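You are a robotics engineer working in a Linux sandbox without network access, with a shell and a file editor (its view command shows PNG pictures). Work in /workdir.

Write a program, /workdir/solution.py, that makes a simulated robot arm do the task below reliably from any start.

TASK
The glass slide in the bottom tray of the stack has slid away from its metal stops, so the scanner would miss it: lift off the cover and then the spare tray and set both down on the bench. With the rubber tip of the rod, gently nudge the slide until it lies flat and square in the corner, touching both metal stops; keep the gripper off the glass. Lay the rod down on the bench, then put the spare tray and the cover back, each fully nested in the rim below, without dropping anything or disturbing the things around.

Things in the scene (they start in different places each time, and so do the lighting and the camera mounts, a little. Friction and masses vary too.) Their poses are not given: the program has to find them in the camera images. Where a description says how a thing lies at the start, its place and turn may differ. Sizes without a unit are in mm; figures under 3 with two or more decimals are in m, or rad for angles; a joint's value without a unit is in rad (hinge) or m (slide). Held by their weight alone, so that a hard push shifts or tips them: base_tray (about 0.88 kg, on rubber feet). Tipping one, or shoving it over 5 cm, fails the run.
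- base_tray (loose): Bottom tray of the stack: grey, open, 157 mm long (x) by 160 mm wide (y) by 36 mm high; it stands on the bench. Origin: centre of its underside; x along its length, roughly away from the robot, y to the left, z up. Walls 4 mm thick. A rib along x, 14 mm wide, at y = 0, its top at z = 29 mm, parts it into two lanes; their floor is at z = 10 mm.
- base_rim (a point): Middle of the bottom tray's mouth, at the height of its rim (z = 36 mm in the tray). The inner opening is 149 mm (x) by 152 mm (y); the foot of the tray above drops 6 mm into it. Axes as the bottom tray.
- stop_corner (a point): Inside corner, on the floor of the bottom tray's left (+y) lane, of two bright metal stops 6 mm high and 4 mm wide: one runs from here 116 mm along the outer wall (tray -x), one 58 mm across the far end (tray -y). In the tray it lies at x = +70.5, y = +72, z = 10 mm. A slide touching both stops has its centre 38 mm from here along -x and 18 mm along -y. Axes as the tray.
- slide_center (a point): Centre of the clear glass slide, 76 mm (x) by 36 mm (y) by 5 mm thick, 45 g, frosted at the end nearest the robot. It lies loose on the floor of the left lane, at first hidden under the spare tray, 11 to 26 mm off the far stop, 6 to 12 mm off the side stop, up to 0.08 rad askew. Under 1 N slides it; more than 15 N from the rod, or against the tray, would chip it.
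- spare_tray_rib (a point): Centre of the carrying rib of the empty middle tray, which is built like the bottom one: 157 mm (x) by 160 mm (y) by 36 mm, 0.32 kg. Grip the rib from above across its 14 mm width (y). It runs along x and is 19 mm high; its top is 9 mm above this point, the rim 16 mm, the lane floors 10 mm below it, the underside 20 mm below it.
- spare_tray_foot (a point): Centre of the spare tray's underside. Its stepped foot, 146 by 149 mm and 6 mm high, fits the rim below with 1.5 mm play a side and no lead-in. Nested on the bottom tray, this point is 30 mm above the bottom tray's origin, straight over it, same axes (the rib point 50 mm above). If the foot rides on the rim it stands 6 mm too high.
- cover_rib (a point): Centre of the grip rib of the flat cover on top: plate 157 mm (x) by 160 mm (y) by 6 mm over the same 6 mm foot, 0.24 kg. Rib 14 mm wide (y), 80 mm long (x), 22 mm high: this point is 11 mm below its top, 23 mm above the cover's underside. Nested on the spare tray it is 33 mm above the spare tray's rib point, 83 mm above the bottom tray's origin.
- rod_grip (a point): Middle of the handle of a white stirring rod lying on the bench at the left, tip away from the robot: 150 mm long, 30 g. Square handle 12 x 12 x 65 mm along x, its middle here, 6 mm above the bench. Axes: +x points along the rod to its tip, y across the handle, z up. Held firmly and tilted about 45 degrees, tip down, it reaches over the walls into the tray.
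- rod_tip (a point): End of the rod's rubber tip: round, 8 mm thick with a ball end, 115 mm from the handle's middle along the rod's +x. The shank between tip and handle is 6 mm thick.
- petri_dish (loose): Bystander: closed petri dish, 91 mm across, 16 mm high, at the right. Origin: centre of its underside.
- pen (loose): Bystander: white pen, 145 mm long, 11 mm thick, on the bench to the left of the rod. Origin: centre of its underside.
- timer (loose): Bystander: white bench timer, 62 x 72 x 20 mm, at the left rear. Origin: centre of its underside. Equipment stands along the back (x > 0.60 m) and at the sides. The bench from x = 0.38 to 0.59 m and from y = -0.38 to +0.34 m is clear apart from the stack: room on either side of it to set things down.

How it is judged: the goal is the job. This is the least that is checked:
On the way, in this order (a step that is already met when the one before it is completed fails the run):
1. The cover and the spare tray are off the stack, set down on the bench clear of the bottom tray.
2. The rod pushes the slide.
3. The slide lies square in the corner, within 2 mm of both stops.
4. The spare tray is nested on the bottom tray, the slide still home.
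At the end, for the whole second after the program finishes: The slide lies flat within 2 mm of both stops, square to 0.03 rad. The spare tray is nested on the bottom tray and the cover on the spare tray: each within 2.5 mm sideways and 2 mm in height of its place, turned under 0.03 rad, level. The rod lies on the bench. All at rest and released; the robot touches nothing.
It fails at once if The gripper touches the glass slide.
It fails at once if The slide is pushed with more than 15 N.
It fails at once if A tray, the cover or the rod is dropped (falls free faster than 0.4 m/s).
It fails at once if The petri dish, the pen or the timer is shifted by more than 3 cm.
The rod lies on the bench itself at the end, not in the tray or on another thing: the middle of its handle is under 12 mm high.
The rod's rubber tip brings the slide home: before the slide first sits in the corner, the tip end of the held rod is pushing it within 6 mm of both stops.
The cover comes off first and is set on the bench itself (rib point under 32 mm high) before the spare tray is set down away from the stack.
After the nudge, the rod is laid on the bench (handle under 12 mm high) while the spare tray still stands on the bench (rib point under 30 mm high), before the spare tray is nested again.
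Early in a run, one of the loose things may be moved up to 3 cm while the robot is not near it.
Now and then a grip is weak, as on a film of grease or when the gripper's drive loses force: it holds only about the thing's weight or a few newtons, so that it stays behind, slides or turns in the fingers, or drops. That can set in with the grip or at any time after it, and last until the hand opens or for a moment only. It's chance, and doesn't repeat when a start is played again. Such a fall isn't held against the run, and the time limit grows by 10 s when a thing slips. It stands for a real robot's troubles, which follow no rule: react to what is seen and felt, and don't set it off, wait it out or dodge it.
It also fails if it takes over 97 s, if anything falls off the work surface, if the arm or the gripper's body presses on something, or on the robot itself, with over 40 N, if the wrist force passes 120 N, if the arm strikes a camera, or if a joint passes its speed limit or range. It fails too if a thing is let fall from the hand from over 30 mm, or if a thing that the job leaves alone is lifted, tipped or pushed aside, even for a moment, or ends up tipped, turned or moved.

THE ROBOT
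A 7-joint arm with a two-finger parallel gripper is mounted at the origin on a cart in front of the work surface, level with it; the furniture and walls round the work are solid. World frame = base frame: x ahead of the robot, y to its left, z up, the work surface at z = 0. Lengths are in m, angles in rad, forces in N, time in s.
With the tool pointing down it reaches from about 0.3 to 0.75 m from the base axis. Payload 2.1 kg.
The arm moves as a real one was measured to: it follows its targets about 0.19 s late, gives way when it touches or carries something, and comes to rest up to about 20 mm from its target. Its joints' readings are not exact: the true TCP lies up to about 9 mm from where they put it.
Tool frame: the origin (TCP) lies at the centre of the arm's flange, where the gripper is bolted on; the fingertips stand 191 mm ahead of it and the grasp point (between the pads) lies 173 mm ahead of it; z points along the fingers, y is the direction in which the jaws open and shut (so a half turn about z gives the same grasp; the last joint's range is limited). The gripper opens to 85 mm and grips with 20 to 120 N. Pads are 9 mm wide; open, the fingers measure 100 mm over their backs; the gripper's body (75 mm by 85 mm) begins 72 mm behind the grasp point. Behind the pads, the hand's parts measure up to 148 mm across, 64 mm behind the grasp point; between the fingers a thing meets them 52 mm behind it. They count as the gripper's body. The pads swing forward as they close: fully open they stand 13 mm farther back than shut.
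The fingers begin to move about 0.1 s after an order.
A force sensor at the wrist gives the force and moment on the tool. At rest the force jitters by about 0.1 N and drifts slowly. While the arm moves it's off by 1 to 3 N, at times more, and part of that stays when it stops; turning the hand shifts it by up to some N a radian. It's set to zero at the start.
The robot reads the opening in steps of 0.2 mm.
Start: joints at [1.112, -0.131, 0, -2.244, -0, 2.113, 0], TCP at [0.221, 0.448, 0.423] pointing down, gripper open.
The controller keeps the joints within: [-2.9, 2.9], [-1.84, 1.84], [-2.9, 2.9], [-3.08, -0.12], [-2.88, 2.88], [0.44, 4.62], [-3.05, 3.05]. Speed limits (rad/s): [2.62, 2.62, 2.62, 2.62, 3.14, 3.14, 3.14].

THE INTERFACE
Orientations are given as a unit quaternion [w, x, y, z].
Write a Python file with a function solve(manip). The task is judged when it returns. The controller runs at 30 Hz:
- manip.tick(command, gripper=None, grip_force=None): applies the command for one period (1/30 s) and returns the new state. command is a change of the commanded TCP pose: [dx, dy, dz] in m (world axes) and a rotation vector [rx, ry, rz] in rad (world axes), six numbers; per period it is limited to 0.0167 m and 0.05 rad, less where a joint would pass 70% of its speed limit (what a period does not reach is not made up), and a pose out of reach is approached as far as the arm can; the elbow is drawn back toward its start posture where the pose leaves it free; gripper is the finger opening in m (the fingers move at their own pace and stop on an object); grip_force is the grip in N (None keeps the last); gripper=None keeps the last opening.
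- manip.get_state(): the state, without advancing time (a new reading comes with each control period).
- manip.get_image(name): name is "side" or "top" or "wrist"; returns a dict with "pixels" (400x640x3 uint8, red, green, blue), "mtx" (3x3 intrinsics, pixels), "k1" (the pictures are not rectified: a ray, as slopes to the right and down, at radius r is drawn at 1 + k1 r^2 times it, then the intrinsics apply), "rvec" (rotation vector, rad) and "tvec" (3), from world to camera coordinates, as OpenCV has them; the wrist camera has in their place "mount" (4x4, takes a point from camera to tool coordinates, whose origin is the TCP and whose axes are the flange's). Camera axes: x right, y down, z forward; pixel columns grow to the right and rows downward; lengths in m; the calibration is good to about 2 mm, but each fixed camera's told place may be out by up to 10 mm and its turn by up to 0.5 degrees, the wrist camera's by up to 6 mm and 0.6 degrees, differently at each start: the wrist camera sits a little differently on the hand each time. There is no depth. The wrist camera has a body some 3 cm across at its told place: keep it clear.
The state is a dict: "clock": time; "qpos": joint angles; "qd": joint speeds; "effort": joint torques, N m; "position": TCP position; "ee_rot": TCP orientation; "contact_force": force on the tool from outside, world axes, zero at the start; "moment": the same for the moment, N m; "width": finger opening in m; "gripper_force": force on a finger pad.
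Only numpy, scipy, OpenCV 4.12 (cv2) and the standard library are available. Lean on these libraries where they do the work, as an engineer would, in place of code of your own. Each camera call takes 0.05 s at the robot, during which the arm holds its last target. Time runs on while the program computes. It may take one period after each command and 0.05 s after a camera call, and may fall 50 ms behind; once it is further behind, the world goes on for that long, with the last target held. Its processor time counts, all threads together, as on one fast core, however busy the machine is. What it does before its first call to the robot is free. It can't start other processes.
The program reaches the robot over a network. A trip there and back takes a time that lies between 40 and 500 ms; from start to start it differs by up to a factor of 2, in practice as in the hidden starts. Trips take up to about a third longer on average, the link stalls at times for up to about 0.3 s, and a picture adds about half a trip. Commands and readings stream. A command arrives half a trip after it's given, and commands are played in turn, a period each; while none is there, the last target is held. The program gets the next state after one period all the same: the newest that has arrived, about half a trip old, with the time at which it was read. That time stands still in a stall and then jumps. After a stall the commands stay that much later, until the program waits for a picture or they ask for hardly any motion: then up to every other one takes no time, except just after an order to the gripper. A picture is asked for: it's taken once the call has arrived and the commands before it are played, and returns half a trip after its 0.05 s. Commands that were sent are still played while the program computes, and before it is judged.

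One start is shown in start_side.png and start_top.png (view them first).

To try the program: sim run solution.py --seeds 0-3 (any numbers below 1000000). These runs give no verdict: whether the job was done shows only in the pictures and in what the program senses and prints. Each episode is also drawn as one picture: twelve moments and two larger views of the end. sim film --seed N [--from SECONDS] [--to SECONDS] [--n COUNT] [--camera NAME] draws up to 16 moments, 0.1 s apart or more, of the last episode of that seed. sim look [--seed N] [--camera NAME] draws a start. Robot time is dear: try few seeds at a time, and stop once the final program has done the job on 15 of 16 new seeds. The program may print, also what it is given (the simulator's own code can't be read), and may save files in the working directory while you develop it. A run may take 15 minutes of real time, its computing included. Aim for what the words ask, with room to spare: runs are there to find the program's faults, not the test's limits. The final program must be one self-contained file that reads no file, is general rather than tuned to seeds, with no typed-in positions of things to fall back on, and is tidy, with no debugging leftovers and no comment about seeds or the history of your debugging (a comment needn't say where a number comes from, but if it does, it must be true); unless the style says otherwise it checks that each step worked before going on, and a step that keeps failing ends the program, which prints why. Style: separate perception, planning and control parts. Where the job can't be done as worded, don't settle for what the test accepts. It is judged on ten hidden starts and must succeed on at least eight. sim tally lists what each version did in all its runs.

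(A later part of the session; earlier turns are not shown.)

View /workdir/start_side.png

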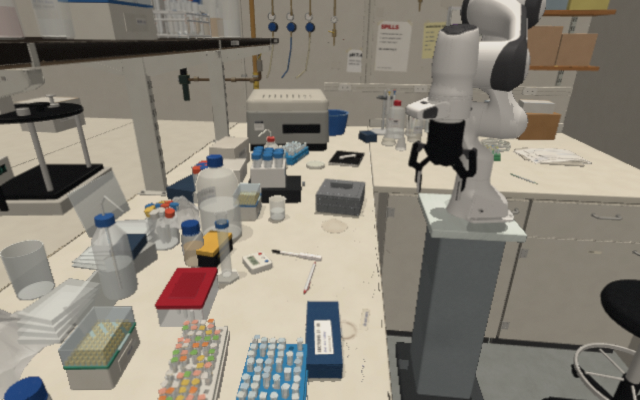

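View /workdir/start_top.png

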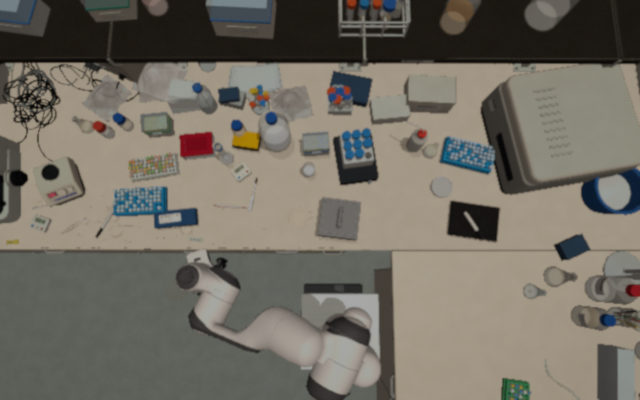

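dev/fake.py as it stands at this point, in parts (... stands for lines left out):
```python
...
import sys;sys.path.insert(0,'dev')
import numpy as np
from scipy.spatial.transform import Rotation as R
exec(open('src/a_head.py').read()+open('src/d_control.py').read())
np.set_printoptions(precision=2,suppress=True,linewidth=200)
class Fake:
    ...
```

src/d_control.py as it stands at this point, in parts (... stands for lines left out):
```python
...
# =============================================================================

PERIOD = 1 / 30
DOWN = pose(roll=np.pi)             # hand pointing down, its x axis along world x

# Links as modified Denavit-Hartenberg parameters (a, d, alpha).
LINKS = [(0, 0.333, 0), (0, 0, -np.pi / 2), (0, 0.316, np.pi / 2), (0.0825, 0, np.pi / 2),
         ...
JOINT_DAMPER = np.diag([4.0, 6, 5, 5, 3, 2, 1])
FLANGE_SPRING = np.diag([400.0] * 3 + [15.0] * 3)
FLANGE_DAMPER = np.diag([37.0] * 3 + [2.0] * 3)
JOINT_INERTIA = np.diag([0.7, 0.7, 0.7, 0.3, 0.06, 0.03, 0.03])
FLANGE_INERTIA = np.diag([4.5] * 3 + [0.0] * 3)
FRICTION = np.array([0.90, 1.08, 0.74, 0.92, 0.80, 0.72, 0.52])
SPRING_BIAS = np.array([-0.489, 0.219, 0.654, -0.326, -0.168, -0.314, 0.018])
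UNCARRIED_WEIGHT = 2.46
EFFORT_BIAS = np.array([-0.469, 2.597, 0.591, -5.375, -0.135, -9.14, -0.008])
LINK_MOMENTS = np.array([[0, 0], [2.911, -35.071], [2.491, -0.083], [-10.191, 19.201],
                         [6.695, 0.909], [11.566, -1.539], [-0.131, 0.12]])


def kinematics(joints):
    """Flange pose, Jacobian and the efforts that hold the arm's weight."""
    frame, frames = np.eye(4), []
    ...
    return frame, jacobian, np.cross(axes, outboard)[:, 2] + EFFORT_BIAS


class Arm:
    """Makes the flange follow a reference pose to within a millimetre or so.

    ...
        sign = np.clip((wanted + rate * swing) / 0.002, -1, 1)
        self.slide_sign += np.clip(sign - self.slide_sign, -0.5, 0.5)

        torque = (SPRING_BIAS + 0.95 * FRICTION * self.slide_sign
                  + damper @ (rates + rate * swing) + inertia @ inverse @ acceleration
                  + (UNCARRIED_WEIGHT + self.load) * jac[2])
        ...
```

```bash
cd /workdir; python3 - <<'E'
s=open('src/b_perc2.py').read()
s=s.replace("RUBBER_START = 90.0","RUBBER_START = 88.7")
s=s.replace("line(at(93, 4 * out), at(111, 4 * out), 4.5)","line(at(91, 4 * out), at(111, 4 * out), 5)").replace("line(at(38, 3 * out), at(86, 3 * out), 8)","line(at(37, 3 * out), at(85, 3 * out), 8)").replace("line(at(-30, corner), at(30, corner), 8)","line(at(-33, corner), at(28, corner), 8)")
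s=s.replace("for x in (-32.2, 32.2):","for x in (-34.6, 29.6):").replace("boxes = [box(32.5, 6, 6), box((32.5, 115), 4.5, 4.5)]","boxes = [box((-35, 30), 6, 6), box((30, 115), 4.5, 4.5)]").replace("0.1025","0.102")
s=s.replace('''    def fit(self, view, guess, spread, others=(), about=(0, 0, 0)):
        solids = [(thing.pose, thing.boxes) for thing in others if thing.pose is not None]
        return fit_edges(view, guess, self.edges, spread, self.boxes, solids, about)
''','''    def fit(self, view, guess, spread, others=(), about=(0, 0, 0)):
        own = None if callable(self.edges) else self.boxes
        fit = fit_edges(view, guess, self.edges, spread, own, solids_of(others), about)
        note(self.name, fit.pose, fit.support, fit.count)  # DEV
        return fit


def solids_of(things):
    return [(thing.pose, thing.boxes) for thing in things if thing.pose is not None]
''')
s=s.replace("solids = [(thing.pose, thing.boxes) for thing in [tray, *others]]","solids = solids_of([tray, *others])").replace("    solids = [(thing.pose, thing.boxes) for thing in others]\n    best = Fit","    best = Fit").replace("others=solids, about=(0.102","others=solids_of(others), about=(0.102")
s=s.replace('''# ---- the slide''','''def search_flat_thing(view, thing, guesses, others):
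    """Best fit of a tray or the cover within some centimetres of any of the guessed poses."""
    best, tray = Fit(None, 0.0, 0), make_tray("tray")
    for guess in guesses:
        _, outline = find_outline(view, guess @ pose(z=thing.height), (0.06, 0.06),
                                  np.arange(-0.24, 0.25, 0.06))
        slant = 0.006 if len(guesses) == 1 else 0.04
        fit = thing.fit(view, outline @ pose(z=-thing.height),
                        [0.003, 0.003, 0.005, slant, slant, 0.03])
        if fit.support <= best.support or fit.count < 30:
            continue
        # All three have the same outline: tell them apart by their insides and places.
        if thing.height < tray.height:
            as_tray = fit.pose @ pose(z=thing.height - tray.height)
            mistaken = tray.fit(view, as_tray, [0.001] * 3 + [0.005] * 3).support > 0.6
        else:
            mistaken = any(np.linalg.norm(fit.pose[:3, 3] - other.pose[:3, 3]) < 0.015
                           for other in others)
        if not mistaken:
            best = fit
    return best


# ---- the slide''')
open('src/b_perc2.py','w').write(s)

s=open('src/d_control.py').read()
s=s.replace('DOWN = pose(roll=np.pi)             # hand pointing down, its x axis along world x\n','')
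s=s.replace("[0.90, 1.08, 0.74, 0.92, 0.80, 0.72, 0.52]","[0.92, 1.12, 0.75, 1.0, 0.80, 0.73, 0.52]").replace("0.95 * FRICTION","FRICTION")
s=s.replace("[0.7, 0.7, 0.7, 0.3, 0.06, 0.03, 0.03]","[0.4, 0.7, 0.3, 0.1, 0.06, 0.05, 0.035]").replace("[4.5] * 3","[4.2] * 3")
s=s.replace("[-0.469, 2.597, 0.591, -5.375, -0.135, -9.14, -0.008]","[-0.448, -0.06, 0.578, -2.295, -0.143, 0.361, -0.01]")
a=s.index("LINK_MOMENTS =");b=s.index("def kinematics")
s=s[:a]+"""LINK_MOMENTS = np.array([[0, 0], [-0.437, -34.548], [6.321, 0.002], [-7.504, 23.553],
                         [-0.757, 0.923], [2.026, -2.729], [-0.099, 0.12]])


"""+s[b:]
a=s.index("class Arm:")
s=s[:a]+'''def reach_for(joints, flange):
    """Joint angles near the given ones that put the flange there, and the Jacobian."""
    for _ in range(3):
        frame, jacobian, _ = kinematics(joints)
        miss = difference(flange, frame)
        joints = joints + np.linalg.pinv(jacobian, 1e-3) @ miss
        if np.abs(miss).max() < 0.02:
            break
    return joints, jacobian


class Arm:
    """Makes the flange follow a reference pose to within a millimetre or so.

    The command leads the reference by the spring deflection that friction,
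    damping, inertia and the load call for; a slow integrator trims the rest.
    """
    TURN_SPEED = 1.3
    JOINT_SPEEDS = np.array([1.4] * 4 + [1.7] * 3)
    TRIM_GAIN = 1.6
    TRIM_LIMIT = np.array([0.015] * 3 + [0.08] * 3)

    def __init__(self, manip):
        self.manip = manip
        self.read(manip.get_state())
        self.command = self.reference = self.flange
        self.history = deque([(self.reference, np.zeros(6))] * 40, maxlen=40)
        self.trips = []
        self.lag = 6                # periods from a command to the reading that shows it
        self.trim = np.zeros(6)
        self.touching = False       # the integrator rests while contact may cause the error
        self.slide_sign = np.zeros(7)
        self.point = pose(z=FINGERTIPS)     # the point of the hand that paths are made for
        self.load = 0.0
        self.held_width = None
        self.order = {}

    def read(self, state):
        self.state = state
        self.clock = state["clock"]
        self.width = state["width"]
        self.force = np.asarray(state["contact_force"])
        self.flange, self.jacobian, self.weight_effort = kinematics(state["qpos"])

    # ---- one period ---------------------------------------------------------

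    def step(self, reference):
        velocity = difference(reference, self.reference) / PERIOD
        acceleration = np.clip((velocity - self.history[-1][1]) / PERIOD, -3, 3)
        self.reference = reference
        self.history.append((reference, velocity))
        error = self.tracking_error()
        _, jacobian = reach_for(self.state["qpos"], self.command)
        lead = self.deflection(jacobian, velocity, acceleration, error) + self.trim

        # Stay inside the controller's limits, so that no part of a command is lost.
        change = difference(displaced(reference, lead), self.command)
        joint_rates = np.linalg.pinv(jacobian) @ change / PERIOD
        change /= max(1.0, np.linalg.norm(change[:3]) / 0.0165, np.linalg.norm(change[3:]) / 0.0495,
                      np.abs(joint_rates / self.JOINT_SPEEDS).max() / 1.12)
        self.command = displaced(self.command, change)

        before = self.clock
        self.read(self.manip.tick(change, **self.order))
        self.order = {}
        if self.clock > before and not self.touching:
            self.trim = np.clip(self.trim + self.TRIM_GAIN * PERIOD * error,
                                -self.TRIM_LIMIT, self.TRIM_LIMIT)
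        if self.held_width is not None and self.width < self.held_width - 0.004:
            self.held_width = None
            raise StepFailed("it slipped out of the fingers")

    def tracking_error(self):
        """Error of the newest reading, less what a wrong guess of the lag could explain."""
        scale = np.array([1, 1, 1, 0.25, 0.25, 0.25])
        recent = [self.history[-1 - i][1] * scale for i in range(self.lag - 2, self.lag + 4)]
        velocity = max(recent, key=np.linalg.norm)
        speed = np.linalg.norm(velocity)
        if speed > 0.07:
            return np.zeros(6)
        error = difference(self.history[-1 - self.lag][0], self.flange) * scale
        error -= velocity * (error @ velocity) / (speed ** 2 + 0.003 ** 2)
        return np.clip(error, -0.004, 0.004) / scale

    def deflection(self, jac, velocity, acceleration, error):
        inverse = np.linalg.pinv(jac)
        spring = JOINT_SPRING + jac.T @ FLANGE_SPRING @ jac
        damper = JOINT_DAMPER + jac.T @ FLANGE_DAMPER @ jac
        inertia = JOINT_INERTIA + jac.T @ FLANGE_INERTIA @ jac
        rates = inverse @ velocity
        wanted = rates + spring @ inverse @ error / np.diag(damper)

        # The elbow's swing cannot be commanded: find the swing rate that agrees
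        # with the efforts, and with it the way each joint is going to slide.
        swing = np.linalg.svd(jac)[2][-1]
        give = np.linalg.solve(spring, swing)
        drag = give @ damper @ swing
        net = self.state["effort"] - self.weight_effort - self.load * self.jacobian[2]
        tension = give @ net + drag * (swing @ self.state["qd"])
        swing_rates = 0.004 * np.sinh(np.linspace(-5, 5, 81))
        signs = np.clip((wanted + np.outer(swing_rates, swing)) / 0.002, -1, 1)
        rate = np.interp(tension, signs @ (give * FRICTION) + drag * swing_rates, swing_rates)
        sign = np.clip((wanted + rate * swing) / 0.002, -1, 1)
        self.slide_sign += np.clip(sign - self.slide_sign, -0.5, 0.5)

        torque = (SPRING_BIAS + FRICTION * self.slide_sign + damper @ (rates + rate * swing)
                  + inertia @ inverse @ acceleration + (UNCARRIED_WEIGHT + self.load) * jac[2])
        return jac @ np.linalg.solve(spring, torque)

    # ---- motions ------------------------------------------------------------

    def move(self, *legs, blend=0.4, until=None):
        """Follow legs of (flange pose, speed), rounding the corners over `blend` seconds.

        Stops early, and returns True, when until() holds.
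        """
        to_flange = inv(self.point @ DOWN)

        def path_coords(flange):
            out = coords(flange @ self.point @ DOWN)
            out[3] = (out[3] + 2.0) % (2 * np.pi) - 2.0     # the turns the last joint can reach
            return out

        knots, times = [path_coords(self.reference)], [0.0]
        joints, _ = reach_for(self.state["qpos"], self.reference)
        for target, speed in legs:
            span = path_coords(target) - knots[-1]
            length, turn = np.linalg.norm(span[:3]), np.linalg.norm(span[3:])
            pieces = 1 + int(turn / 0.3 + length / 0.2)
            for _ in range(pieces):
                knots.append(knots[-1] + span / pieces)
                before, (joints, _) = joints, reach_for(joints, pose(*knots[-1]) @ to_flange)
                times.append(times[-1] + max(length / pieces / speed, turn / pieces / self.TURN_SPEED,
                                             np.abs((joints - before) / self.JOINT_SPEEDS).max(), 1e-3))
        window = np.hanning(round(blend / PERIOD) + 2)[1:-1]
        clock = np.arange(2 - len(window), np.ceil(times[-1] / PERIOD) + len(window)) * PERIOD
        path = [np.convolve(np.interp(clock, times, axis), window / window.sum(), "valid")
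                for axis in np.transpose(knots)]
        for point in np.transpose(path):
            self.step(pose(*point) @ to_flange)
            if until is not None and until():
                return True
        return False

    def halt(self):
        """Slow down to a stop from an interrupted move."""
        velocity = self.history[-1][1]
        if velocity.any():
            for share in (0.8, 0.6, 0.4, 0.2):
                self.step(displaced(self.reference, velocity * share * PERIOD))

    def relax(self):
        """Take the place where the hand is as the place where it should be."""
        self.reference = self.flange
        self.history.extend([(self.reference, np.zeros(6))] * 40)

    def wait(self, seconds):
        for _ in range(round(seconds / PERIOD)):
            self.step(self.reference)

    def wait_until(self, condition, timeout):
        for _ in range(round(timeout / PERIOD)):
            if condition():
                return True
            self.step(self.reference)
        return condition()

    def miss(self):
        """Twist, at the working point, from where the hand is to where it should be."""
        return difference(self.reference @ self.point, self.flange @ self.point)

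    def speed(self):
        twist = self.jacobian @ self.state["qd"]
        return np.linalg.norm(twist[:3]) + 0.2 * np.linalg.norm(twist[3:])

    def rest(self):
        """Wait until the readings show the end of the last move and the arm has stopped."""
        self.wait(self.lag * PERIOD)
        self.wait_until(lambda: self.speed() < 0.004, 0.6)

    def settle(self, tolerance, timeout=1.5):
        """Wait until the working point is within the tolerance of its place."""
        def close():
            miss = self.miss()
            return max(np.linalg.norm(miss[:3]), 0.1 * np.linalg.norm(miss[3:])) < tolerance

        self.wait(self.lag * PERIOD)
        t0, m0 = self.clock, self.miss() * 1e3  # DEV
        self.wait_until(close, timeout)
        note('settle', m0, self.miss() * 1e3, self.clock - t0, 'trim', self.trim * 1e3)  # DEV

    # ---- gripper and cameras ------------------------------------------------

    def fingers(self, width, force=None):
        """Order an opening; the order goes out with the next command."""
        self.order = {"gripper": width, "grip_force": force}

    def grip(self, force):
        """Close on a rib or handle and, from now on, watch that it stays there."""
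        self.fingers(0.0, force)
        self.wait_until(lambda: self.width < 0.003 or self.state["gripper_force"] > 0.8 * force, 1.3)
        self.wait(0.1)
        note('grip', self.width * 1e3, float(self.state["gripper_force"]), self.miss() * 1e3)  # DEV
        if not 0.003 < self.width < 0.017:
            raise StepFailed("the fingers did not close on it")
        if self.state["gripper_force"] < 0.5 * force:
            raise StepFailed("the grip is weak")
        self.held_width = self.width

    def release(self, opening):
        self.held_width, self.load = None, 0.0
        self.fingers(opening)
        if not self.wait_until(lambda: self.width > 0.02, 1.5):
            raise GiveUp("the gripper does not open")

    def picture(self, name):
        """A picture and the flange pose when it was taken."""
        before = self.clock
        shot = self.manip.get_image(name)
        self.read(self.manip.get_state())
        self.trips.append(self.clock - before - 0.05)
        self.lag = int(np.clip(round(np.percentile(self.trips, 35) / PERIOD) + 2, 3, 24))
        self.history.extend([(self.reference, np.zeros(6))] * self.lag)
        return shot, displaced(self.flange, -0.04 * self.jacobian @ self.state["qd"])


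'''
open('src/d_control.py','w').write(s)
E
cat > src/c_plan.py <<'E'
# =============================================================================
# Planning
# =============================================================================

DOWN = pose(roll=np.pi)             # hand pointing down, its x axis along the frame's
FINGERTIPS = 0.1905                 # ahead of the flange, nearly shut
CLEAR_X, CLEAR_Y = (0.38, 0.59), (-0.38, 0.34)      # the free part of the bench
EQUIPMENT_X = 0.60
TRAVEL_HEIGHT = 0.12                # fingertips pass over the whole stack
ROD_GRIP = np.array([0.008, 0.0, -0.002])           # fingertips on the handle
ROD_GRIP_TILT = 0.6                 # of the hand, so that the camera sees the held tip
ROD_PUSH_TILT = 1.1                 # of the rod, tip down


def hand_at(frame, *place):
    """Flange pose with the fingertips at (x, y, z, yaw, pitch) in the frame."""
    return frame @ pose(*place) @ DOWN @ pose(z=-FINGERTIPS)


def upright(frame):
    return pose(*coords(frame)[:4])


def overlook(thing, extra=0.0):
    """Flange pose from which the wrist camera sees all of a tray or the cover from above."""
    x, y, z, yaw = coords(thing.pose)[:4]
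    return hand_at(pose(x, y, max(z + thing.height + 0.10, TRAVEL_HEIGHT) + extra, yaw), 0.04)


def footprint_gaps(first, second):
    """Gaps between tray footprints, for all pairs of two lists of (x, y, yaw)."""
    first, second = np.asarray(first)[:, None], np.asarray(second)[None]
    dx, dy, turn = np.moveaxis(first - second, -1, 0)
    half = max(HALF_X, HALF_Y) / 1000
    extent = half * (1 + np.abs(np.cos(turn)) + np.abs(np.sin(turn)))
    angles = [spots[..., 2] + quarter for spots in (first, second) for quarter in (0, np.pi / 2)]
    return np.max([np.abs(dx * np.cos(a) + dy * np.sin(a)) for a in angles], axis=0) - extent


def parking_spot(stack, parked, rod, leave_room):
    """A place on the free bench, clear of the stack and the things parked already.

    With `leave_room` it leaves another such place between it and the stack, or
    to the right of the stack.
    """
    taken = np.array([coords(frame)[[0, 1, 3]] for frame in [stack, *parked]])
    _, stack_y, stack_yaw = taken[0]
    left = CLEAR_Y[1] if rod is None else min(CLEAR_Y[1], apply(rod, [BALL, -0.3 * BALL])[:, 1].min() - 0.03)
    spots = np.array([(np.mean(CLEAR_X), y, share * np.clip(stack_yaw, -0.3, 0.3))
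                      for y in np.arange(*CLEAR_Y, 0.005) for share in (0, 1)])
    y, yaw = spots[:, 1], spots[:, 2]
    half = HALF_Y / 1000 * (np.cos(yaw) + np.abs(np.sin(yaw)))
    room = np.min([footprint_gaps(spots, taken).min(1), y - half - CLEAR_Y[0] + 0.005,
                   left - y - half, np.full(len(y), 0.035)], axis=0)
    distance = np.abs(y - stack_y)
    cost = 0.02 * distance + 0.002 * np.abs(yaw - stack_yaw)
    if leave_room:
        same_side = np.outer(y - stack_y, y - stack_y) > 0
        in_order = np.where(same_side, distance[:, None] > distance, y[:, None] > y)
        both = np.minimum(footprint_gaps(spots, spots), np.minimum(room[:, None], room))
        score = np.where(in_order, both - cost[:, None] - cost, -1.0).max(1)
    else:
        score = room - cost
    best = score.argmax()
    if room[best] < 0.002:
        raise GiveUp("there is no room on the bench to set things down")
    return pose(spots[best, 0], y[best], stack[2, 3], yaw[best])


def peeking_offset(lower):
    """Shift of a thing held over a tray that lets the camera see that tray's near corners."""
    far = apply(lower, [[HALF_X / 1000, side * HALF_Y / 1000, 0] for side in (-1, 1)])[:, 0].max()
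    forward = np.clip(EQUIPMENT_X + 0.003 - far, 0.0, 0.022)
    return pose(forward, 0.0 if forward > 0.014 else -0.03)


def resting_guesses(thing, below):
    """Poses near which a dropped tray or cover may lie: on the bench, on `below`, or leaning on it."""
    x, y, _, yaw = coords(thing.pose)[:4]
    top = below.pose[2, 3]
    guesses = [pose(x, y, 0.0, yaw)]
    aside = y - below.pose[1, 3]
    if abs(aside) < 0.12:
        guesses.append(pose(x, y, top + NEST_STEP + FOOT / 2, yaw))
    if 0.04 < abs(aside) < 0.2:
        for slant in np.arange(0.2, 2 * (top + 0.036) / 0.15, 0.15):
            guesses.append(pose(x, y, 0.075 * np.sin(slant), yaw, 0.0, -np.sign(aside) * slant))
    return guesses


def rod_grasp(rod, height=0.0, back=0.0):
    return raised(hand_at(rod, *(ROD_GRIP - [back, 0, 0]), np.pi, ROD_GRIP_TILT), height)


def rod_over(tray, in_hand, x, y, clearance):
    """Flange pose that has the rod's ball at (x, y) in the tray, this far above the floor.

    The rod comes down steeply from over the left wall, which leaves the slide in view.
    """
    ball = pose(x, y, FLOOR + BALL_RADIUS + clearance, -np.pi / 2, ROD_PUSH_TILT)
    return tray @ ball @ pose(*-BALL) @ inv(in_hand)


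def plan_push(slide, axis):
    """Where (x, y in the tray) the ball starts and ends a push along the tray's axis 0 or 1.

    The long side is pushed at its middle, which squares the slide against the side
    stop.  The end is pushed off centre and a little to the left, which keeps it there.
    """
    stand_off, press = 0.005, 0.003
    home = STOP_CORNER - 2 * SLIDE_HALF - BALL_RADIUS
    if axis == 1:
        start = apply(slide, [0, -SLIDE_HALF[1] - BALL_RADIUS - stand_off, 0])[:2]
        start[1] = max(start[1], 0.014)                 # clear of the tray's rib
        return start, np.array([start[0], home[1] + press])
    start = apply(slide, [-SLIDE_HALF[0] - BALL_RADIUS - stand_off, -0.008, 0])[:2]
    return start, np.array([home[0] + press, start[1] + max(slide_gaps(slide)[1], 0) + 0.0015])


E
cat > src/e_job.py <<'E'
# =============================================================================
# The job
# =============================================================================

FAST, BRISK, SLOW, PUSH = 0.36, 0.15, 0.035, 0.018      # m/s
RIB_OPENING, ROD_OPENING = 0.036, 0.028
RIB_FORCE, ROD_FORCE = 80.0, 100.0
LIFT = 0.019                        # a lifted thing's foot clears the rim by 13 mm
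HOME_GAP = 0.0008                   # the camera cannot tell a smaller gap from touching
NEAR = np.array([0.003, 0.003, 0.003, 0.007, 0.007, 0.012])
GOOD_FIT = 0.6


class Job:
    def __init__(self, manip):
        self.arm = Arm(manip)
        self.base, self.spare = make_tray("bottom tray"), make_tray("spare tray")
        self.cover, self.rod = make_cover(), make_rod()
        self.mount = None
        self.held = None
        self.spots = {}             # where each thing goes on the bench
        self.slide = None           # in the bottom tray
        self.slide_home = False

    def run(self):
        self.attempt("find the stack", self.survey)
        self.attempt("set the cover aside", self.set_aside, self.cover, self.spare)
        self.attempt("set the spare tray aside", self.set_aside, self.spare, self.base)
        self.attempt("nudge the slide home and lay the rod down", self.use_rod)
        self.attempt("nest the spare tray", self.put_back, self.spare, self.base)
        self.attempt("nest the cover", self.put_back, self.cover, self.spare)
        self.arm.move(*self.rise())
        self.arm.rest()

    def attempt(self, title, step, *things, tries=4):
        for _ in range(tries):
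            try:
                step(*things)
                print(f"{self.arm.clock:5.1f} s  done: {title}")
                return
            except StepFailed as trouble:
                reason = str(trouble)
                print(f"{self.arm.clock:5.1f} s  trouble while trying to {title}: {reason}")
                self.free_hand()
        raise GiveUp(f"could not {title} in {tries} tries: {reason}")

    # ---- shared moves -------------------------------------------------------

    def look(self):
        self.arm.wait(0.07)
        shot, flange = self.arm.picture("wrist")
        view = wrist_view(shot, flange, self.mount, self.arm.width)
        if self.held is not None:
            self.held.pose = flange @ self.held.in_hand
        return view

    def rise(self, height=TRAVEL_HEIGHT):
        """The leg that takes the working point straight up to this height."""
        lack = height - (self.arm.reference @ self.arm.point)[2, 3]
        return [(raised(self.arm.reference, max(lack, 0.0)), 0.25)]

    def take(self, thing, force):
        """Close the fingers on a thing and let the arm go where the grip draws it."""
        arm = self.arm
        arm.touching = True
        arm.grip(force)
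        arm.relax()
        self.held, thing.in_hand, arm.load = thing, inv(arm.flange) @ thing.pose, thing.weight

    def press_down(self, legs, free_force, depth=0.004):
        """Follow the legs, whose last ends at the expected surface, on down until it is felt."""
        arm = self.arm
        arm.touching = True
        *approach, (surface, speed) = legs
        arm.move(*approach, (raised(surface, -depth), speed))
        for _ in range(4):
            arm.rest()
            note('press', arm.miss() * 1e3, arm.force - free_force)  # DEV
            if arm.force[2] - free_force[2] > 1.0 + arm.load / 3:
                return
            arm.move((raised(arm.reference, -0.004), SLOW), blend=0.2)
        raise StepFailed("no surface was felt under it")

    def let_go(self):
        arm, thing = self.arm, self.held
        arm.relax()
        arm.release(ROD_OPENING if thing is self.rod else RIB_OPENING)
        thing.pose = arm.flange @ thing.in_hand
        self.held, arm.point, arm.touching = None, pose(z=FINGERTIPS), False

    def free_hand(self):
        """After trouble: put down what is still held, and mark it to be searched for."""
        arm, thing = self.arm, self.held
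        try:
            arm.halt()
            if thing is not None and arm.held_width is not None:
                if thing is self.rod:
                    self.lay_down_loose_rod()
                else:
                    arm.touching, start = True, arm.force[2]
                    arm.move((raised(arm.reference, -0.1), SLOW), until=lambda: arm.force[2] - start > 3.5)
                    arm.rest()
                    arm.relax()
        except StepFailed as trouble:
            print(f"{arm.clock:5.1f} s  while putting it down: {trouble}")
        if thing is not None:
            thing.pose, thing.lost = arm.flange @ thing.in_hand, True
        if self.mount is not None:
            arm.release(ROD_OPENING)
        self.held, arm.point, arm.touching = None, pose(z=FINGERTIPS), False

    # ---- trays and cover ----------------------------------------------------

    def survey(self):
        arm = self.arm
        shot, flange = arm.picture("wrist")
        mount = calibrate_mount(shot, arm.width)
        rod = find_rod(wrist_view(shot, flange, mount, arm.width), self.rod.height, [])
        if rod.support > 0.68:
            self.rod.pose = upright(rod.pose)
        top = pose(np.mean(CLEAR_X), np.mean(CLEAR_Y), 2 * NEST_STEP + self.cover.height)
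        score, outline = find_outline(fixed_view(arm.picture("top")[0]), top, (0.085, 0.22),
                                      np.arange(-0.4, 0.41, 0.08), cell=0.004)
        note('top', float(score), outline, rod.pose, rod.support)  # DEV
        if score < 0.45:
            raise StepFailed("the top camera shows no stack on the bench")
        self.cover.pose = outline @ pose(z=-self.cover.height)
        self.mount = mount

    def locate(self, thing, below):
        """Go and look at a tray or the cover from above, and update its pose."""
        self.arm.fingers(RIB_OPENING + 0.02)
        self.arm.move(*self.rise(), (overlook(thing, 0.04 * thing.lost), FAST))
        view = self.look()
        fit = Fit(None, 0.0, 0)
        if below.pose is not None and not thing.lost:
            fit = thing.fit(view, thing.pose, NEAR)
        if fit.support < 0.7:
            guesses = resting_guesses(thing, below) if thing.lost else [upright(thing.pose)]
            fit = search_flat_thing(view, thing, guesses, [below] if thing.lost else [])
        if fit.support < GOOD_FIT:
            thing.lost = below.pose is not None
            raise StepFailed(f"the {thing.name} is not in sight")
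        thing.pose = fit.pose

    def pick_up(self, thing, clear_of):
        """Grip the rib and lift the thing until it can pass over the tray `clear_of`."""
        arm = self.arm
        arm.fingers(RIB_OPENING)
        arm.move((hand_at(thing.pose, 0, 0, 0.055), 0.25), (hand_at(thing.pose, 0, 0, thing.pinch), 0.1))
        arm.settle(0.002, 0.8)
        self.take(thing, RIB_FORCE)
        thing.lost = False
        x, y, z, yaw = coords(thing.pose)[:4]
        carried = thing.pose.copy() if tilt(thing.pose) < 0.03 else pose(x, y, z, yaw)
        carried[2, 3] = max(z + 0.013, clear_of.pose[2, 3] + NEST_STEP + LIFT)
        arm.move((raised(arm.reference, 0.008), 0.06), (carried @ inv(thing.in_hand), BRISK), blend=0.3)
        arm.touching = False
        if self.check_hold(self.look()):
            raise StepFailed("it is sliding in the fingers")

    def check_hold(self, view):
        """Measure the held thing's pose in the hand; True if it has slipped."""
        thing = self.held
        if thing is self.rod:
            grip, spread = ROD_GRIP, np.array([0.002, 0.0008, 0.001, 0.002, 0.02, 0.008])
        else:
            grip, spread = (0, 0, 0.021), np.array([0.002, 0.0012, 0.002, 0.007, 0.01, 0.007])
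        fit = thing.fit(view, thing.pose, spread, about=grip)
        if fit.support < 0.68:
            for pitch in (0.0, 0.15, -0.15, 0.3, -0.3, 0.5):
                guess = thing.pose @ pose(*grip, pitch=pitch) @ inv(pose(*grip))
                other = thing.fit(view, guess, spread * [3, 1, 3, 2, 4, 2], about=grip)
                if other.support > fit.support + 0.08:
                    fit = other
                if fit.support > 0.72:
                    break
        if fit.support < 0.5:
            raise StepFailed("it is not in the fingers as it was gripped")
        change = coords(inv(thing.pose @ pose(*grip)) @ fit.pose @ pose(*grip))
        note('in hand', inv(view.flange) @ fit.pose, 'change', change * 1e3)  # DEV
        thing.pose, thing.in_hand = fit.pose, inv(view.flange) @ fit.pose
        return abs(change[0]) > 0.008 or abs(change[2]) > 0.005 or abs(change[4]) > 0.07

    def set_aside(self, thing, below):
        arm = self.arm
        on_stack = not thing.lost
        self.locate(thing, below)
        if on_stack and thing.name not in self.spots:
            below.pose = thing.pose @ pose(z=-NEST_STEP)
            self.base.pose = below.pose @ pose(z=-NEST_STEP * (below is self.spare))
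            parked = [] if thing is self.cover else [self.cover.pose]
            self.spots[thing.name] = parking_spot(self.base.pose, parked, self.rod.pose, not parked)
        spot = self.spots[thing.name]
        self.pick_up(thing, below)
        down = spot @ inv(thing.in_hand)
        height = arm.reference[2, 3] - down[2, 3]
        self.press_down([(raised(down, height), FAST), (raised(down, 0.01), BRISK), (down, SLOW)], arm.force)
        self.let_go()
        self.check_resting(thing, spot, 0.008)

    def check_resting(self, thing, place, leeway):
        """Confirm that a thing just let go lies level at the height of `place`."""
        fit = thing.fit(self.look(), thing.pose, [0.002, 0.002, 0.003, 0.02, 0.02, 0.01])
        offset = coords(inv(place) @ fit.pose)
        note('resting', offset * 1e3)  # DEV
        thing.pose = fit.pose
        if fit.support < GOOD_FIT or abs(offset[2]) > leeway or np.abs(offset[4:]).max() > 0.035:
            thing.lost = True
            raise StepFailed("it does not lie level in its place")

    def put_back(self, thing, below):
        arm = self.arm
        self.locate(thing, below)
        self.pick_up(thing, below)
        correction = np.zeros(2)
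        for _ in range(4):
            hover = below.pose @ peeking_offset(below.pose) @ pose(z=NEST_STEP + LIFT - 0.002)
            arm.move((hover @ inv(thing.in_hand), FAST))
            arm.wait(0.15)
            view = self.look()
            self.check_hold(view)
            fit = below.fit(view, below.pose, NEAR * [1.2, 1.2, 0.7, 0.6, 0.6, 1], [thing])
            if fit.support < GOOD_FIT or fit.count < 15:
                raise StepFailed(f"the {below.name} is not in sight under it")
            below.pose = fit.pose
            nest = below.pose @ pose(z=NEST_STEP)
            nested = nest @ pose(*correction) @ inv(thing.in_hand)
            arm.move((raised(nested, 0.011), 0.08), blend=0.3)
            arm.settle(0.0005)
            free_force, free_moment = arm.force, np.asarray(arm.state["moment"])
            self.press_down([(nested, SLOW)], free_force, 0.003)
            proud = arm.flange[2, 3] - nested[2, 3]
            note('nest', proud * 1e3, np.asarray(arm.state["moment"]) - free_moment)  # DEV
            if proud < FOOT / 2:
                self.let_go()
                self.check_resting(thing, nest, FOOT / 2)
                return
            # Its foot rides on the rim: the moment shows on which side.
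            push = arm.force - free_force
            moment = np.asarray(arm.state["moment"]) - free_moment
            moment -= np.cross((arm.flange @ thing.in_hand)[:3, 3] - arm.flange[:3, 3], push)
            side = nest[:2, :2].T @ np.array([-moment[1], moment[0]]) / push[2]
            correction -= 0.001 * np.clip(side / 0.07, -1, 1)
            print(f"{arm.clock:5.1f} s  the {thing.name} rides on the rim; lifting it to try again")
            arm.move((raised(nested, LIFT - 0.002), 0.08), blend=0.3)
            arm.touching = False
        raise StepFailed("its foot keeps riding on the rim")

    # ---- rod and slide ------------------------------------------------------

    def use_rod(self):
        self.locate_rod()
        if self.slide_home:         # it got away on the way back, and lies on the bench
            return
        self.pick_up_rod()
        self.seat_slide()
        self.lay_down_rod()

    def locate_rod(self):
        arm, rod = self.arm, self.rod
        arm.fingers(ROD_OPENING + 0.02)
        if rod.pose is None:        # not seen yet: look left of the free part of the bench
            rod.pose, rod.lost = pose(np.mean(CLEAR_X), CLEAR_Y[1] + 0.05), True
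        legs = self.rise()
        for _ in range(3):
            x, y, _, yaw = coords(rod.pose)[:4]
            expected = pose(x, y, rod.height + self.base.pose[2, 3], yaw)
            arm.move(*legs, (rod_grasp(expected, 0.12 if rod.lost else 0.07, 0.03), FAST))
            fit = find_rod(self.look(), expected[2, 3], [self.cover, self.spare, self.base])
            note('rod', fit.pose, fit.support, fit.count)  # DEV
            if fit.support < GOOD_FIT:
                rod.lost = True
                raise StepFailed("the rod is not in sight")
            offset = coords(inv(expected) @ fit.pose)
            close = not rod.lost and np.hypot(*offset[:2]) < 0.025 and abs(offset[3]) < 0.15
            rod.pose, rod.lost, legs = upright(fit.pose), False, []
            if close:
                break

    def pick_up_rod(self):
        arm, rod = self.arm, self.rod
        arm.fingers(ROD_OPENING)
        arm.move((rod_grasp(rod.pose, 0.025), BRISK), (rod_grasp(rod.pose), 0.06))
        arm.settle(0.0012, 1.0)
        self.spots[rod.name] = rod.pose
        self.take(rod, ROD_FORCE)
        arm.move((raised(arm.reference, 0.05), BRISK), blend=0.3)
        arm.touching = False
        if self.check_hold(self.look()):
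            raise StepFailed("the rod turns in the fingers")
        arm.point = pose(*apply(rod.in_hand, BALL))

    def ball_at(self, place, clearance):
        return rod_over(self.base.pose, self.rod.in_hand, *place, clearance)

    def look_at_slide(self, spread):
        """Update the rod in the hand, the bottom tray and the slide from one picture."""
        view = self.look()
        if self.check_hold(view):
            raise StepFailed("the rod has turned in the fingers")
        fit = self.base.fit(view, self.base.pose, spread, [self.rod])
        if fit.support < GOOD_FIT:
            fit = search_flat_thing(view, self.base, [upright(self.base.pose)], [])
        if fit.support < GOOD_FIT:
            raise StepFailed("the bottom tray is not in sight")
        self.base.pose = fit.pose
        self.slide = find_slide(view, self.base, [self.rod])
        note('gaps', slide_gaps(self.slide) * 1e3, 'ball', apply(inv(self.base.pose) @ self.rod.pose, BALL) * 1e3)  # DEV

    def seat_slide(self):
        arm = self.arm
        arm.move(*self.rise(0.065), (self.ball_at((-0.035, 0.02), 0.05), FAST))
        arm.wait(0.1)
        self.look_at_slide(NEAR * [2, 2, 1.3, 1.3, 1.3, 1.3])
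        floor = None
        for _ in range(6):
            gaps = slide_gaps(self.slide)
            if floor is not None and gaps.max() < HOME_GAP:
                self.slide_home = True
                return
            axis = int(floor is None or gaps[1] > (HOME_GAP if gaps[0] < HOME_GAP else 0.002))
            start, end = plan_push(self.slide, axis)
            if floor is None:
                arm.move((self.ball_at(start, 0.035), BRISK), (self.ball_at(start, 0.009), 0.1))
                floor = self.feel_floor(start)
            else:
                here = apply(inv(self.base.pose) @ arm.reference @ self.rod.in_hand, BALL)[:2]
                corner = np.minimum(here, start)        # round the slide's near right corner
                arm.move((self.ball_at(corner, floor + 0.004), 0.08),
                         (self.ball_at(start, floor + 0.002), 0.08), blend=0.3)
            self.push(start, end, floor + 0.0012)
            self.look_at_slide(NEAR / 2)
        if slide_gaps(self.slide).max() > 2 * HOME_GAP:
            raise StepFailed("the slide does not come to lie against both stops")
        self.slide_home = True

    def feel_floor(self, place):
        """Touch the lane's floor with the tip; returns its height over what the camera made it."""
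        arm = self.arm
        arm.settle(0.0015, 0.8)
        arm.touching, free = True, arm.force[2]
        if not arm.move((self.ball_at(place, -0.006), 0.014), blend=0.2,
                        until=lambda: arm.force[2] - free > 1.0):
            arm.rest()
            if arm.force[2] - free < 1.0:
                raise StepFailed("the tip did not feel the floor of the lane")
        ball = apply(inv(self.base.pose) @ arm.flange @ self.rod.in_hand, BALL)
        floor = ball[2] - FLOOR - BALL_RADIUS
        note('floor', floor * 1e3, arm.force[2] - free)  # DEV
        if floor > 0.004:
            raise StepFailed("the tip met something above the floor of the lane")
        return floor

    def push(self, start, end, clearance):
        arm = self.arm
        arm.move((self.ball_at(start, clearance), 0.05), blend=0.2)
        arm.wait(0.15)
        arm.touching = False
        arm.settle(0.001, 0.8)
        arm.touching, free = True, arm.force
        arm.move((self.ball_at(end, clearance), PUSH), blend=0.25,
                 until=lambda: np.linalg.norm(arm.force - free) > 4.0)
        arm.rest()
        note('pushed', arm.miss() * 1e3, arm.force - free)  # DEV
        axis = np.abs(end - start).argmax()
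        arm.move((self.ball_at(end - 0.011 * np.eye(2)[axis], clearance + 0.001), 0.05), blend=0.25)
        arm.touching = False

    def lay_down_rod(self):
        arm, rod = self.arm, self.rod
        spot = self.spots[rod.name]
        arm.move(*self.rise(0.07), (raised(spot, 0.06) @ inv(rod.in_hand), FAST),
                 (raised(spot, 0.02) @ inv(rod.in_hand), BRISK))
        if self.check_hold(self.look()):
            raise StepFailed("the rod has turned in the fingers")
        self.press_down([(raised(spot, 0.008) @ inv(rod.in_hand), 0.08), (spot @ inv(rod.in_hand), SLOW)],
                        arm.force, 0.003)
        self.let_go()

    def lay_down_loose_rod(self):
        """Lay the rod back in its place even if it hangs or swings in the fingers."""
        arm, spot = self.arm, self.spots[self.rod.name]
        arm.point, arm.touching = pose(z=FINGERTIPS), True
        length = BALL[0] - ROD_GRIP[0]
        fingertips = (arm.reference @ arm.point)[:3, 3]
        legs = []
        if np.linalg.norm(fingertips[:2] - spot[:2, 3]) > 0.05:
            legs = [*self.rise(0.16), (rod_grasp(spot, 0.16, -0.8 * length), FAST)]
            fingertips[2] = 0.16
        steepest = np.arcsin(np.clip((fingertips[2] - spot[2, 3]) / length, 0.0, 0.98))
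        arc = [(rod_grasp(spot, length * np.sin(a) + 0.002, length * (np.cos(a) - 1)), 0.12)
               for a in np.linspace(steepest, 0, 5)]
        arm.move(*legs, arc[0])
        arm.fingers(0.0, 20.0)      # lightly, so that the bench can turn it
        arm.held_width = None
        arm.move(*arc[1:])
        arm.rest()
        self.rod.in_hand = inv(rod_grasp(spot)) @ spot


def solve(manip):
    try:
        Job(manip).run()
    except GiveUp as reason:
        print(f"Stopped: {reason}")
E
cat > dev/build.sh <<'E'
cd /workdir; cat src/*.py | grep -v '# DEV$' > solution.py; cat src/*.py dev/logger.py $1 > dev/run.py
E
sh dev/build.sh; time sim run dev/run.py --seeds 3
```

```text
seed 3: ran (86.44 s, 1.12 s of it while the program computed)
  peaks (forces smoothed over 0.04 s; joint_speed as a share of its limit): {'wrist_N': 10.27, 'joint_speed': 0.58}
  printed:
    0.3 #1 top 0.715 [425. -28.  72.   0.   0.   0.] [452.6 446.    4.6  49.8  -1.5  -0.5] 0.809
      0.3 s  done: find the stack
    2.5 #2 cover [435.8 -22.9  65.3  49.   -5.4  -2. ] 0.876 45
    2.5 #2 tray [436.  -22.9  41.2  48.7  -8.9  -3.3] 0.305 181
    3.7 #2 settle [ 0.36 -0.26  0.84  0.51  1.22 -0.37] [ 0.36 -0.26  0.84  0.51  1.22 -0.37] 0.0 trim [ 0.09 -0.22 -0.21  0.59  0.9  -0.07]
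    4.2 #2 grip 9.815 79.859 [-0.01 -0.44 -0.65  0.01 -0.48 -0.06]
    4.9 #3 cover [434.3 -22.8  84.6  51.1 -11.4   0.3] 0.88 33
    4.9 #3 in hand [  -2.1    0.6  208.4   -0.2    5.8 3141.4] change [-2.17 -0.15 -0.2   0.26 -5.36 -0.21]
    6.9 #3 press [-1.15 -0.14 -3.73 -0.96  4.93  1.09] [-0.16 -0.05  2.9 ]
    7.3 #4 cover [487.5 175.1   5.   49.6 -14.1   0.4] 0.923 32
    7.3 #4 resting [  2.53   0.    -0.29   0.6  -14.14   0.37]
      7.3 s  done: set the cover aside
    8.9 #5 spare tray [436.5 -24.9  36.   48.6  -6.  -11.5] 0.843 194
    10.2 #5 settle [ 0.65 -0.22  1.31  0.79  0.17  0.25] [ 0.65 -0.22  1.31  0.79  0.17  0.25] 0.0 trim [ 0.41  0.04 -0.72 -0.21  2.05 -0.24]
    10.8 #5 grip 9.362 81.794 [-0.57 -3.38 -0.31 -2.91  0.05 -1.17]
    11.5 #6 spare tray [436.7 -21.7  55.8  51.7  -5.8 -12.3] 0.773 115
    11.5 #6 in hand [  -1.3    0.1  205.5   -0.7   -0.7 3139.1] change [-0.59  3.23 -0.68  1.88  0.5   0.47]
    13.4 #6 press [-4.16  0.52 -3.44  1.66  4.83 -1.21] [0.03 1.32 6.24]
    13.9 #7 spare tray [ 489.1 -220.7    5.7   51.1   -4.7  -12.9] 0.799 123
    13.9 #7 resting [  4.01  -0.93  -0.32   2.44  -4.66 -12.9 ]
     13.9 s  done: set the spare tray aside
    17.5 #8 rod [454.4 434.6  14.1  41.6   0.   -0.7] 0.831 48
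    18.9 #8 settle [ 0.73  0.24  0.64  0.82 -3.52 -0.38] [ 0.73  0.24  0.64  0.82 -3.52 -0.38] 0.0 trim [ 0.39  0.52 -0.05  2.46 -6.14 -0.92]
    19.3 #8 grip 5.134 100.381 [-0.15 -0.17 -0.29 -0.23  1.14  1.27]
    20.1 #9 rod [452.6 434.2  65.2  38.5   6.3  -2.1] 0.862 31
    20.1 #9 in hand [    6.8     0.2   183.7 -3141.1  -608.6  3141.1] change [-1.31  0.35 -0.03 -1.66  7.47  0.01]
    22.3 #10 rod [  395.     48.6   172.1 -1503.7  1096.4    20.9] 0.712 31
    22.3 #10 in hand [   6.9   -0.1  183.7 3141.6 -597.7 3141.4] change [ -0.08  -0.27   0.08   0.41 -10.89  -0.02]
    22.3 #10 bottom tray [436.1 -23.3   6.   42.7 -20.9 -16.5] 0.841 99
    22.3 #10 slide [12.9 45.3 10.  60.9  0.  -0. ] 0.652 32 1.505
    22.3 #10 gaps [20.76 11.04] ball [-35.37  21.82  68.44]
    23.9 #10 settle [-0.8   0.18  2.7   1.6  -4.2  -0.12] [-1.08  0.05  0.98 -0.34  0.19  0.47] 0.375 trim [-0.15 -0.2   0.28 -2.38 -7.65 -1.58]
    24.9 #10 floor -0.864 1.187
    25.5 #10 settle [-0.26 -0.65 -0.09 -3.14  1.65 -0.32] [-0.26 -0.65 -0.09 -3.14  1.65 -0.32] 0.0 trim [-0.18 -0.18  0.27 -3.37 -6.99 -1.63]
    26.8 #10 pushed [-0.25  1.64 -0.27  1.01  2.01  0.84] [-0.04 -1.05  0.17]
    27.5 #11 rod [  444.6    53.6   119.9 -1489.1  1085.     44.8] 0.69 31
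    27.5 #11 in hand [   6.9   -0.1  183.7 3141.5 -597.5 3141.4] change [-0.01  0.01 -0.03  0.03 -0.25 -0.02]
    27.5 #11 bottom tray [436.1 -23.5   5.2  45.4 -21.3 -14.2] 0.764 101
    27.5 #11 slide [12.7 54.5 10.   3.9  0.  -0. ] 0.783 30 1.439
    27.5 #11 gaps [19.83 -0.32] ball [14.29 24.59 16.6 ]
    29.2 #11 settle [ 0.17  0.28 -0.6   0.13  0.73 -0.24] [ 0.17  0.28 -0.6   0.13  0.73 -0.24] 0.0 trim [ 0.89  0.1   0.01 -3.9  -5.58 -1.44]
    31.2 #11 pushed [ 1.24 -0.35  0.08 -1.93 -3.98  0.61] [-0.45  0.11  0.19]
    31.9 #12 rod [  411.4    75.7   117.9 -1475.8  1083.2    54.7] 0.564 31
    31.9 #12 rod [  411.3    75.8   117.7 -1473.9  1082.     56.4] 0.564 31
    31.9 #12 rod [  411.2    75.    118.4 -1470.6  1090.9    59.8] 0.571 31
    31.9 #12 rod [  411.4    76.5   117.1 -1476.1  1074.5    54. ] 0.57 31
    31.9 #12 rod [  411.6    72.3   117.6 -1128.9  1411.1   395.2] 0.716 32
    31.9 #12 rod [  411.3    77.6   115.7 -1523.8   855.8    16.6] 0.454 31
    31.9 #12 rod [  411.5    71.5   118.3 -1115.3  1415.4   412.6] 0.71 32
    31.9 #12 in hand [    3.9    -0.1   182.4  3074.   -934.4 -3088.3] change [  0.65   0.26   0.26  42.55 337.73  13.31]
     31.9 s  trouble while trying to nudge the slide home and lay the rod down: the rod has turned in the fingers
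    37.9 #13 rod [454.8 432.1  13.4  46.4  -1.7  -0.4] 0.837 48
    38.7 #14 rod [453.9 432.8  13.5  48.1  -0.6  -0. ] 0.833 48
    40.0 #14 settle [-0.35  0.19 -0.78  0.24  0.31  0.53] [-0.35  0.19 -0.78  0.24  0.31  0.53] 0.0 trim [ 0.63  0.53  0.92  3.37 -7.19 -1.33]
    40.4 #14 grip 4.983 100.158 [ 0.17 -0.07 -0.95  0.24  1.21 -0.39]
    41.2 #15 rod [452.8 432.8  65.8  42.    7.4  -1.7] 0.812 31
    41.2 #15 in hand [    6.      0.3   184.9 -3136.3  -611.5  3138.9] change [-0.28  0.32  0.09 -3.96 10.35 -0.03]
    43.4 #16 rod [  392.     51.2   171.2 -1468.4  1091.6    61. ] 0.659 31
    43.4 #16 rod [  392.     51.6   170.8 -1467.5  1087.3    61.8] 0.677 31
    43.4 #16 rod [  391.9    50.7   171.5 -1464.3  1096.6    65. ] 0.674 31
    43.4 #16 rod [  392.1    52.5   170.1 -1470.2  1077.5    59.1] 0.675 31
    43.4 #16 rod [  391.9    52.3   181.3 -1341.6  1311.5   183.8] 0.606 29
    43.4 #16 rod [  391.4    59.3   175.5 -1524.5   807.2    17.2] 0.513 29
    43.4 #16 rod [ 392.4   48.7  181.4 -543.1 1493.2  982.2] 0.499 29
    43.4 #16 in hand [    6.1    -0.1   184.9 -3140.5  -600.7  3141.2] change [ -0.07  -0.38   0.05   3.41 -10.8   -0.05]
    43.4 #16 bottom tray [436.2 -23.2   5.7  41.5 -26.2 -18.2] 0.801 98
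    43.4 #16 slide [34.3 56.  10.   4.6 -0.   0. ] 0.545 36 1.75
    43.4 #16 gaps [-1.68 -1.8 ] ball [-36.16  23.87  68.32]
    45.1 #16 settle [-2.08 -0.26  1.58 -0.48 -2.08  0.39] [-0.21 -0.61  1.25 -2.54 -1.17  1.05] 0.308 trim [-0.01 -0.21  0.49 -1.86 -7.96 -1.67]
    46.0 #16 floor -0.871 1.233
    46.6 #16 settle [-0.38 -0.7   0.01 -3.47  1.42 -0.15] [-0.38 -0.7   0.01 -3.47  1.42 -0.15] 0.0 trim [-0.08 -0.19  0.48 -2.9  -7.33 -1.72]
    47.4 #16 pushed [-0.43  1.52  0.05  1.31  2.03  0.23] [ 0.01 -0.66  0.2 ]
    48.1 #17 rod [  464.3    54.4   120.3 -1483.5  1084.     53.9] 0.702 31
    48.1 #17 in hand [    6.1    -0.1   184.9 -3138.6  -600.7  3140.1] change [-0.01  0.03 -0.03 -1.53 -0.02 -0.02]
    48.1 #17 bottom tray [436.3 -23.8   5.1  43.5 -23.9 -16.2] 0.773 103
    48.1 #17 slide [32.2 54.8 10.   2.5  0.   0. ] 0.758 30 1.443
    48.1 #17 gaps [ 0.38 -0.69] ball [34.1  24.8  16.66]
    50.6 #18 rod [453.5 431.7  32.2  44.9  10.8  -8.2] 0.904 31
    50.6 #18 in hand [    6.      0.6   184.9 -3133.   -610.3  3137. ] change [ 0.09  0.65 -0.05 -4.59  9.56  0.01]
    51.6 #18 press [-0.28  0.79 -3.62  4.88  3.65 -0.9 ] [-0.5   0.09  0.56]
    52.1 #18 press [-0.89  0.29 -7.92  3.01  8.05 -0.4 ] [-0.48 -0.38  2.84]
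     52.4 s  done: nudge the slide home and lay the rod down
    55.9 #19 spare tray [ 488.9 -222.2    6.2   51.9   -8.9  -13.2] 0.842 194
    57.2 #19 settle [-0.78  0.82  0.03  4.    6.36  0.88] [-0.78  0.82  0.03  4.    6.36  0.88] 0.0 trim [ 0.15 -0.5   0.29 -3.06 -2.48 -0.12]
    57.8 #19 grip 9.362 81.402 [-1.12  0.4  -0.42  1.1   2.92 -1.93]
    58.7 #20 spare tray [ 490.9 -223.5   56.    52.3   -7.2  -15.9] 0.775 113
    58.7 #20 in hand [  -1.1    0.   205.5    1.8   -8.8 3140.5] change [ 0.13 -0.44 -0.65  0.14  5.94 -2.27]
    60.0 #21 spare tray [456.3 -20.2  51.9  44.2 -27.8 -20.4] 0.763 113
    60.0 #21 in hand [  -1.1    0.1  205.6    2.5   -8.1 3138.9] change [-0.03 -0.04 -0.05 -0.78 -0.72 -1.65]
    60.0 #21 bottom tray [436.5 -22.2   7.1  46.6 -25.1 -16.6] 0.571 45
     60.0 s  trouble while trying to nest the spare tray: the bottom tray is not in sight under it
    62.4 #22 spare tray [466.  -35.4  21.4  36.9 -10.5  32.9] 0.568 194
    62.4 #22 spare tray [458.6 -29.   42.3  37.7 -20.6 -17. ] 0.826 194
    64.1 #22 settle [ 0.55  0.09  1.4   2.63  3.98 -3.39] [ 0.55  0.09  1.4   2.63  3.98 -3.39] 0.0 trim [-0.12  0.18 -0.68 -1.36 -0.94  1.78]
    64.5 #22 grip 9.513 81.1 [-0.1   0.11 -0.2   0.87  1.32  0.35]
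    65.2 #23 spare tray [459.  -29.4  54.5  45.2 -14.9 -17.7] 0.733 113
    65.2 #23 in hand [   -0.6    -0.1   205.2    -8.1    -8.7 -3140.2] change [-0.28 -0.02 -0.54  7.7   7.46  0.5 ]
    66.0 #24 spare tray [457.4 -21.6  51.6  43.7 -17.3 -15.4] 0.744 113
    66.0 #24 in hand [   -0.5    -0.    205.5    -5.9   -18.5 -3138.7] change [ 0.26 -0.15 -0.28 -2.13  9.72  1.49]
    66.0 #24 bottom tray [436.5 -21.9   7.4  50.5 -29.  -15.8] 0.633 50
    67.4 #24 settle [ 1.34 -0.54  0.44 -0.37  1.84  1.63] [-0.2   0.06 -0.33  0.61 -0.    0.26] 0.633 trim [ 0.86 -0.4   0.15 -0.13  0.65  0.23]
    68.4 #24 press [-0.32 -0.24 -0.88 -0.79  0.87 -1.04] [-1.13  0.08  3.51]
    68.4 #24 nest -2.128 [0.09 0.45 0.  ]
    69.3 #25 spare tray [435.2 -21.3  35.4  49.5  -8.8 -10.4] 0.774 122
    69.3 #25 resting [-0.37  0.23 -1.97 -0.67 20.21  5.45]
     69.3 s  done: nest the spare tray
    70.8 #26 cover [489.6 171.6   5.   46.5 -15.   -4.7] 0.866 52
    72.0 #26 settle [ 0.27  1.21 -1.66 -0.9   2.9  -0.41] [-0.22  1.01 -0.16 -0.68  3.64 -0.77] 0.192 trim [ 0.39 -0.55  0.3   0.52  0.15 -0.42]
    72.6 #26 grip 9.664 80.434 [-0.54 -1.56 -1.46 -1.25  1.19  0.76]
    73.9 #27 cover [489.5 172.4  86.9  47.3 -13.1  -3.9] 0.87 33
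    73.9 #27 in hand [   -2.      0.4   209.     -2.1    -5.4 -3141.1] change [-1.26  1.09 -0.04  1.35  4.16  1.65]
    75.2 #28 cover [456.1 -21.4  81.7  50.2 -14.7  -9.5] 0.855 33
    75.2 #28 in hand [   -1.9     0.3   209.1    -1.4    -0.9 -3141. ] change [-0.02  0.08 -0.13 -0.73 -4.52  0.15]
    75.2 #28 spare tray [435.5 -22.6  36.1  56.  -10.1  -9.9] 0.571 45
     75.2 s  trouble while trying to nest the cover: the spare tray is not in sight under it
    77.4 #29 cover [441.1 -15.8   6.4  48.8 -21.2 -10.2] 0.496 52
    77.4 #29 tray [441.5 -12.6 -17.7  49.9 -21.  -11.3] 0.208 194
    77.4 #29 cover [459.7 -25.   68.9  43.9 -54.9 -15.6] 0.869 52
    77.4 #29 tray [460.9 -25.3  45.2  44.5 -55.  -14.6] 0.34 194
    78.8 #29 settle [ 0.96  0.04  1.23 -0.38  2.27  0.05] [ 0.96  0.04  1.23 -0.38  2.27  0.05] 0.0 trim [-0.29 -0.15 -0.51  0.68  0.34  0.23]
    79.3 #29 grip 9.815 80.017 [ 0.39 -1.64 -0.4   0.08 -0.46 -3.23]
    80.0 #30 cover [458.8 -23.2  84.7  47.6  -1.5   3.4] 0.936 33
    80.0 #30 in hand [   -0.8     0.1   208.     -0.7     3.7 -3139.6] change [-1.18  1.5  -0.05  3.94 -3.33  2.13]
    80.7 #31 cover [455.9 -19.8  81.   51.  -10.6 -10.5] 0.914 33
    80.7 #31 in hand [   -0.8     0.1   208.     -0.7     4.9 -3139.6] change [-0.06  0.01  0.03  0.03 -1.12 -0.  ]
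    80.7 #31 spare tray [435.8 -24.1  36.6  52.1  -9.7 -10. ] 0.604 45
    82.0 #31 settle [ 1.34 -0.34  0.57 -0.46  1.17  1.36] [-0.14  0.21 -0.34  0.55  1.02  0.19] 0.567 trim [ 0.61 -0.29  0.49 -0.    1.28  0.1 ]
    83.0 #31 press [-0.46  0.24 -1.4   0.37  2.08  0.06] [-0.28  0.    0.59]
    83.5 #31 press [-0.58  0.22 -5.27  0.37  2.74  0.1 ] [-3.19 -0.14  8.11]
    83.5 #31 nest -1.736 [0.   0.88 0.02]
    84.2 #32 cover [434.  -24.3  65.1  51.1 -13.4 -12. ] 0.837 32
    84.2 #32 resting [-1.47 -0.32 -1.52 -1.   -3.74 -2.06]
     84.2 s  done: nest the cover
    LOG /workdir/data/run_220555_7891.pkl
seed 3 drawn, picture: /workdir/pics/film_4_3.png
1 run

real	2m52.573s
user	0m0.055s
sys	0m0.028s
```

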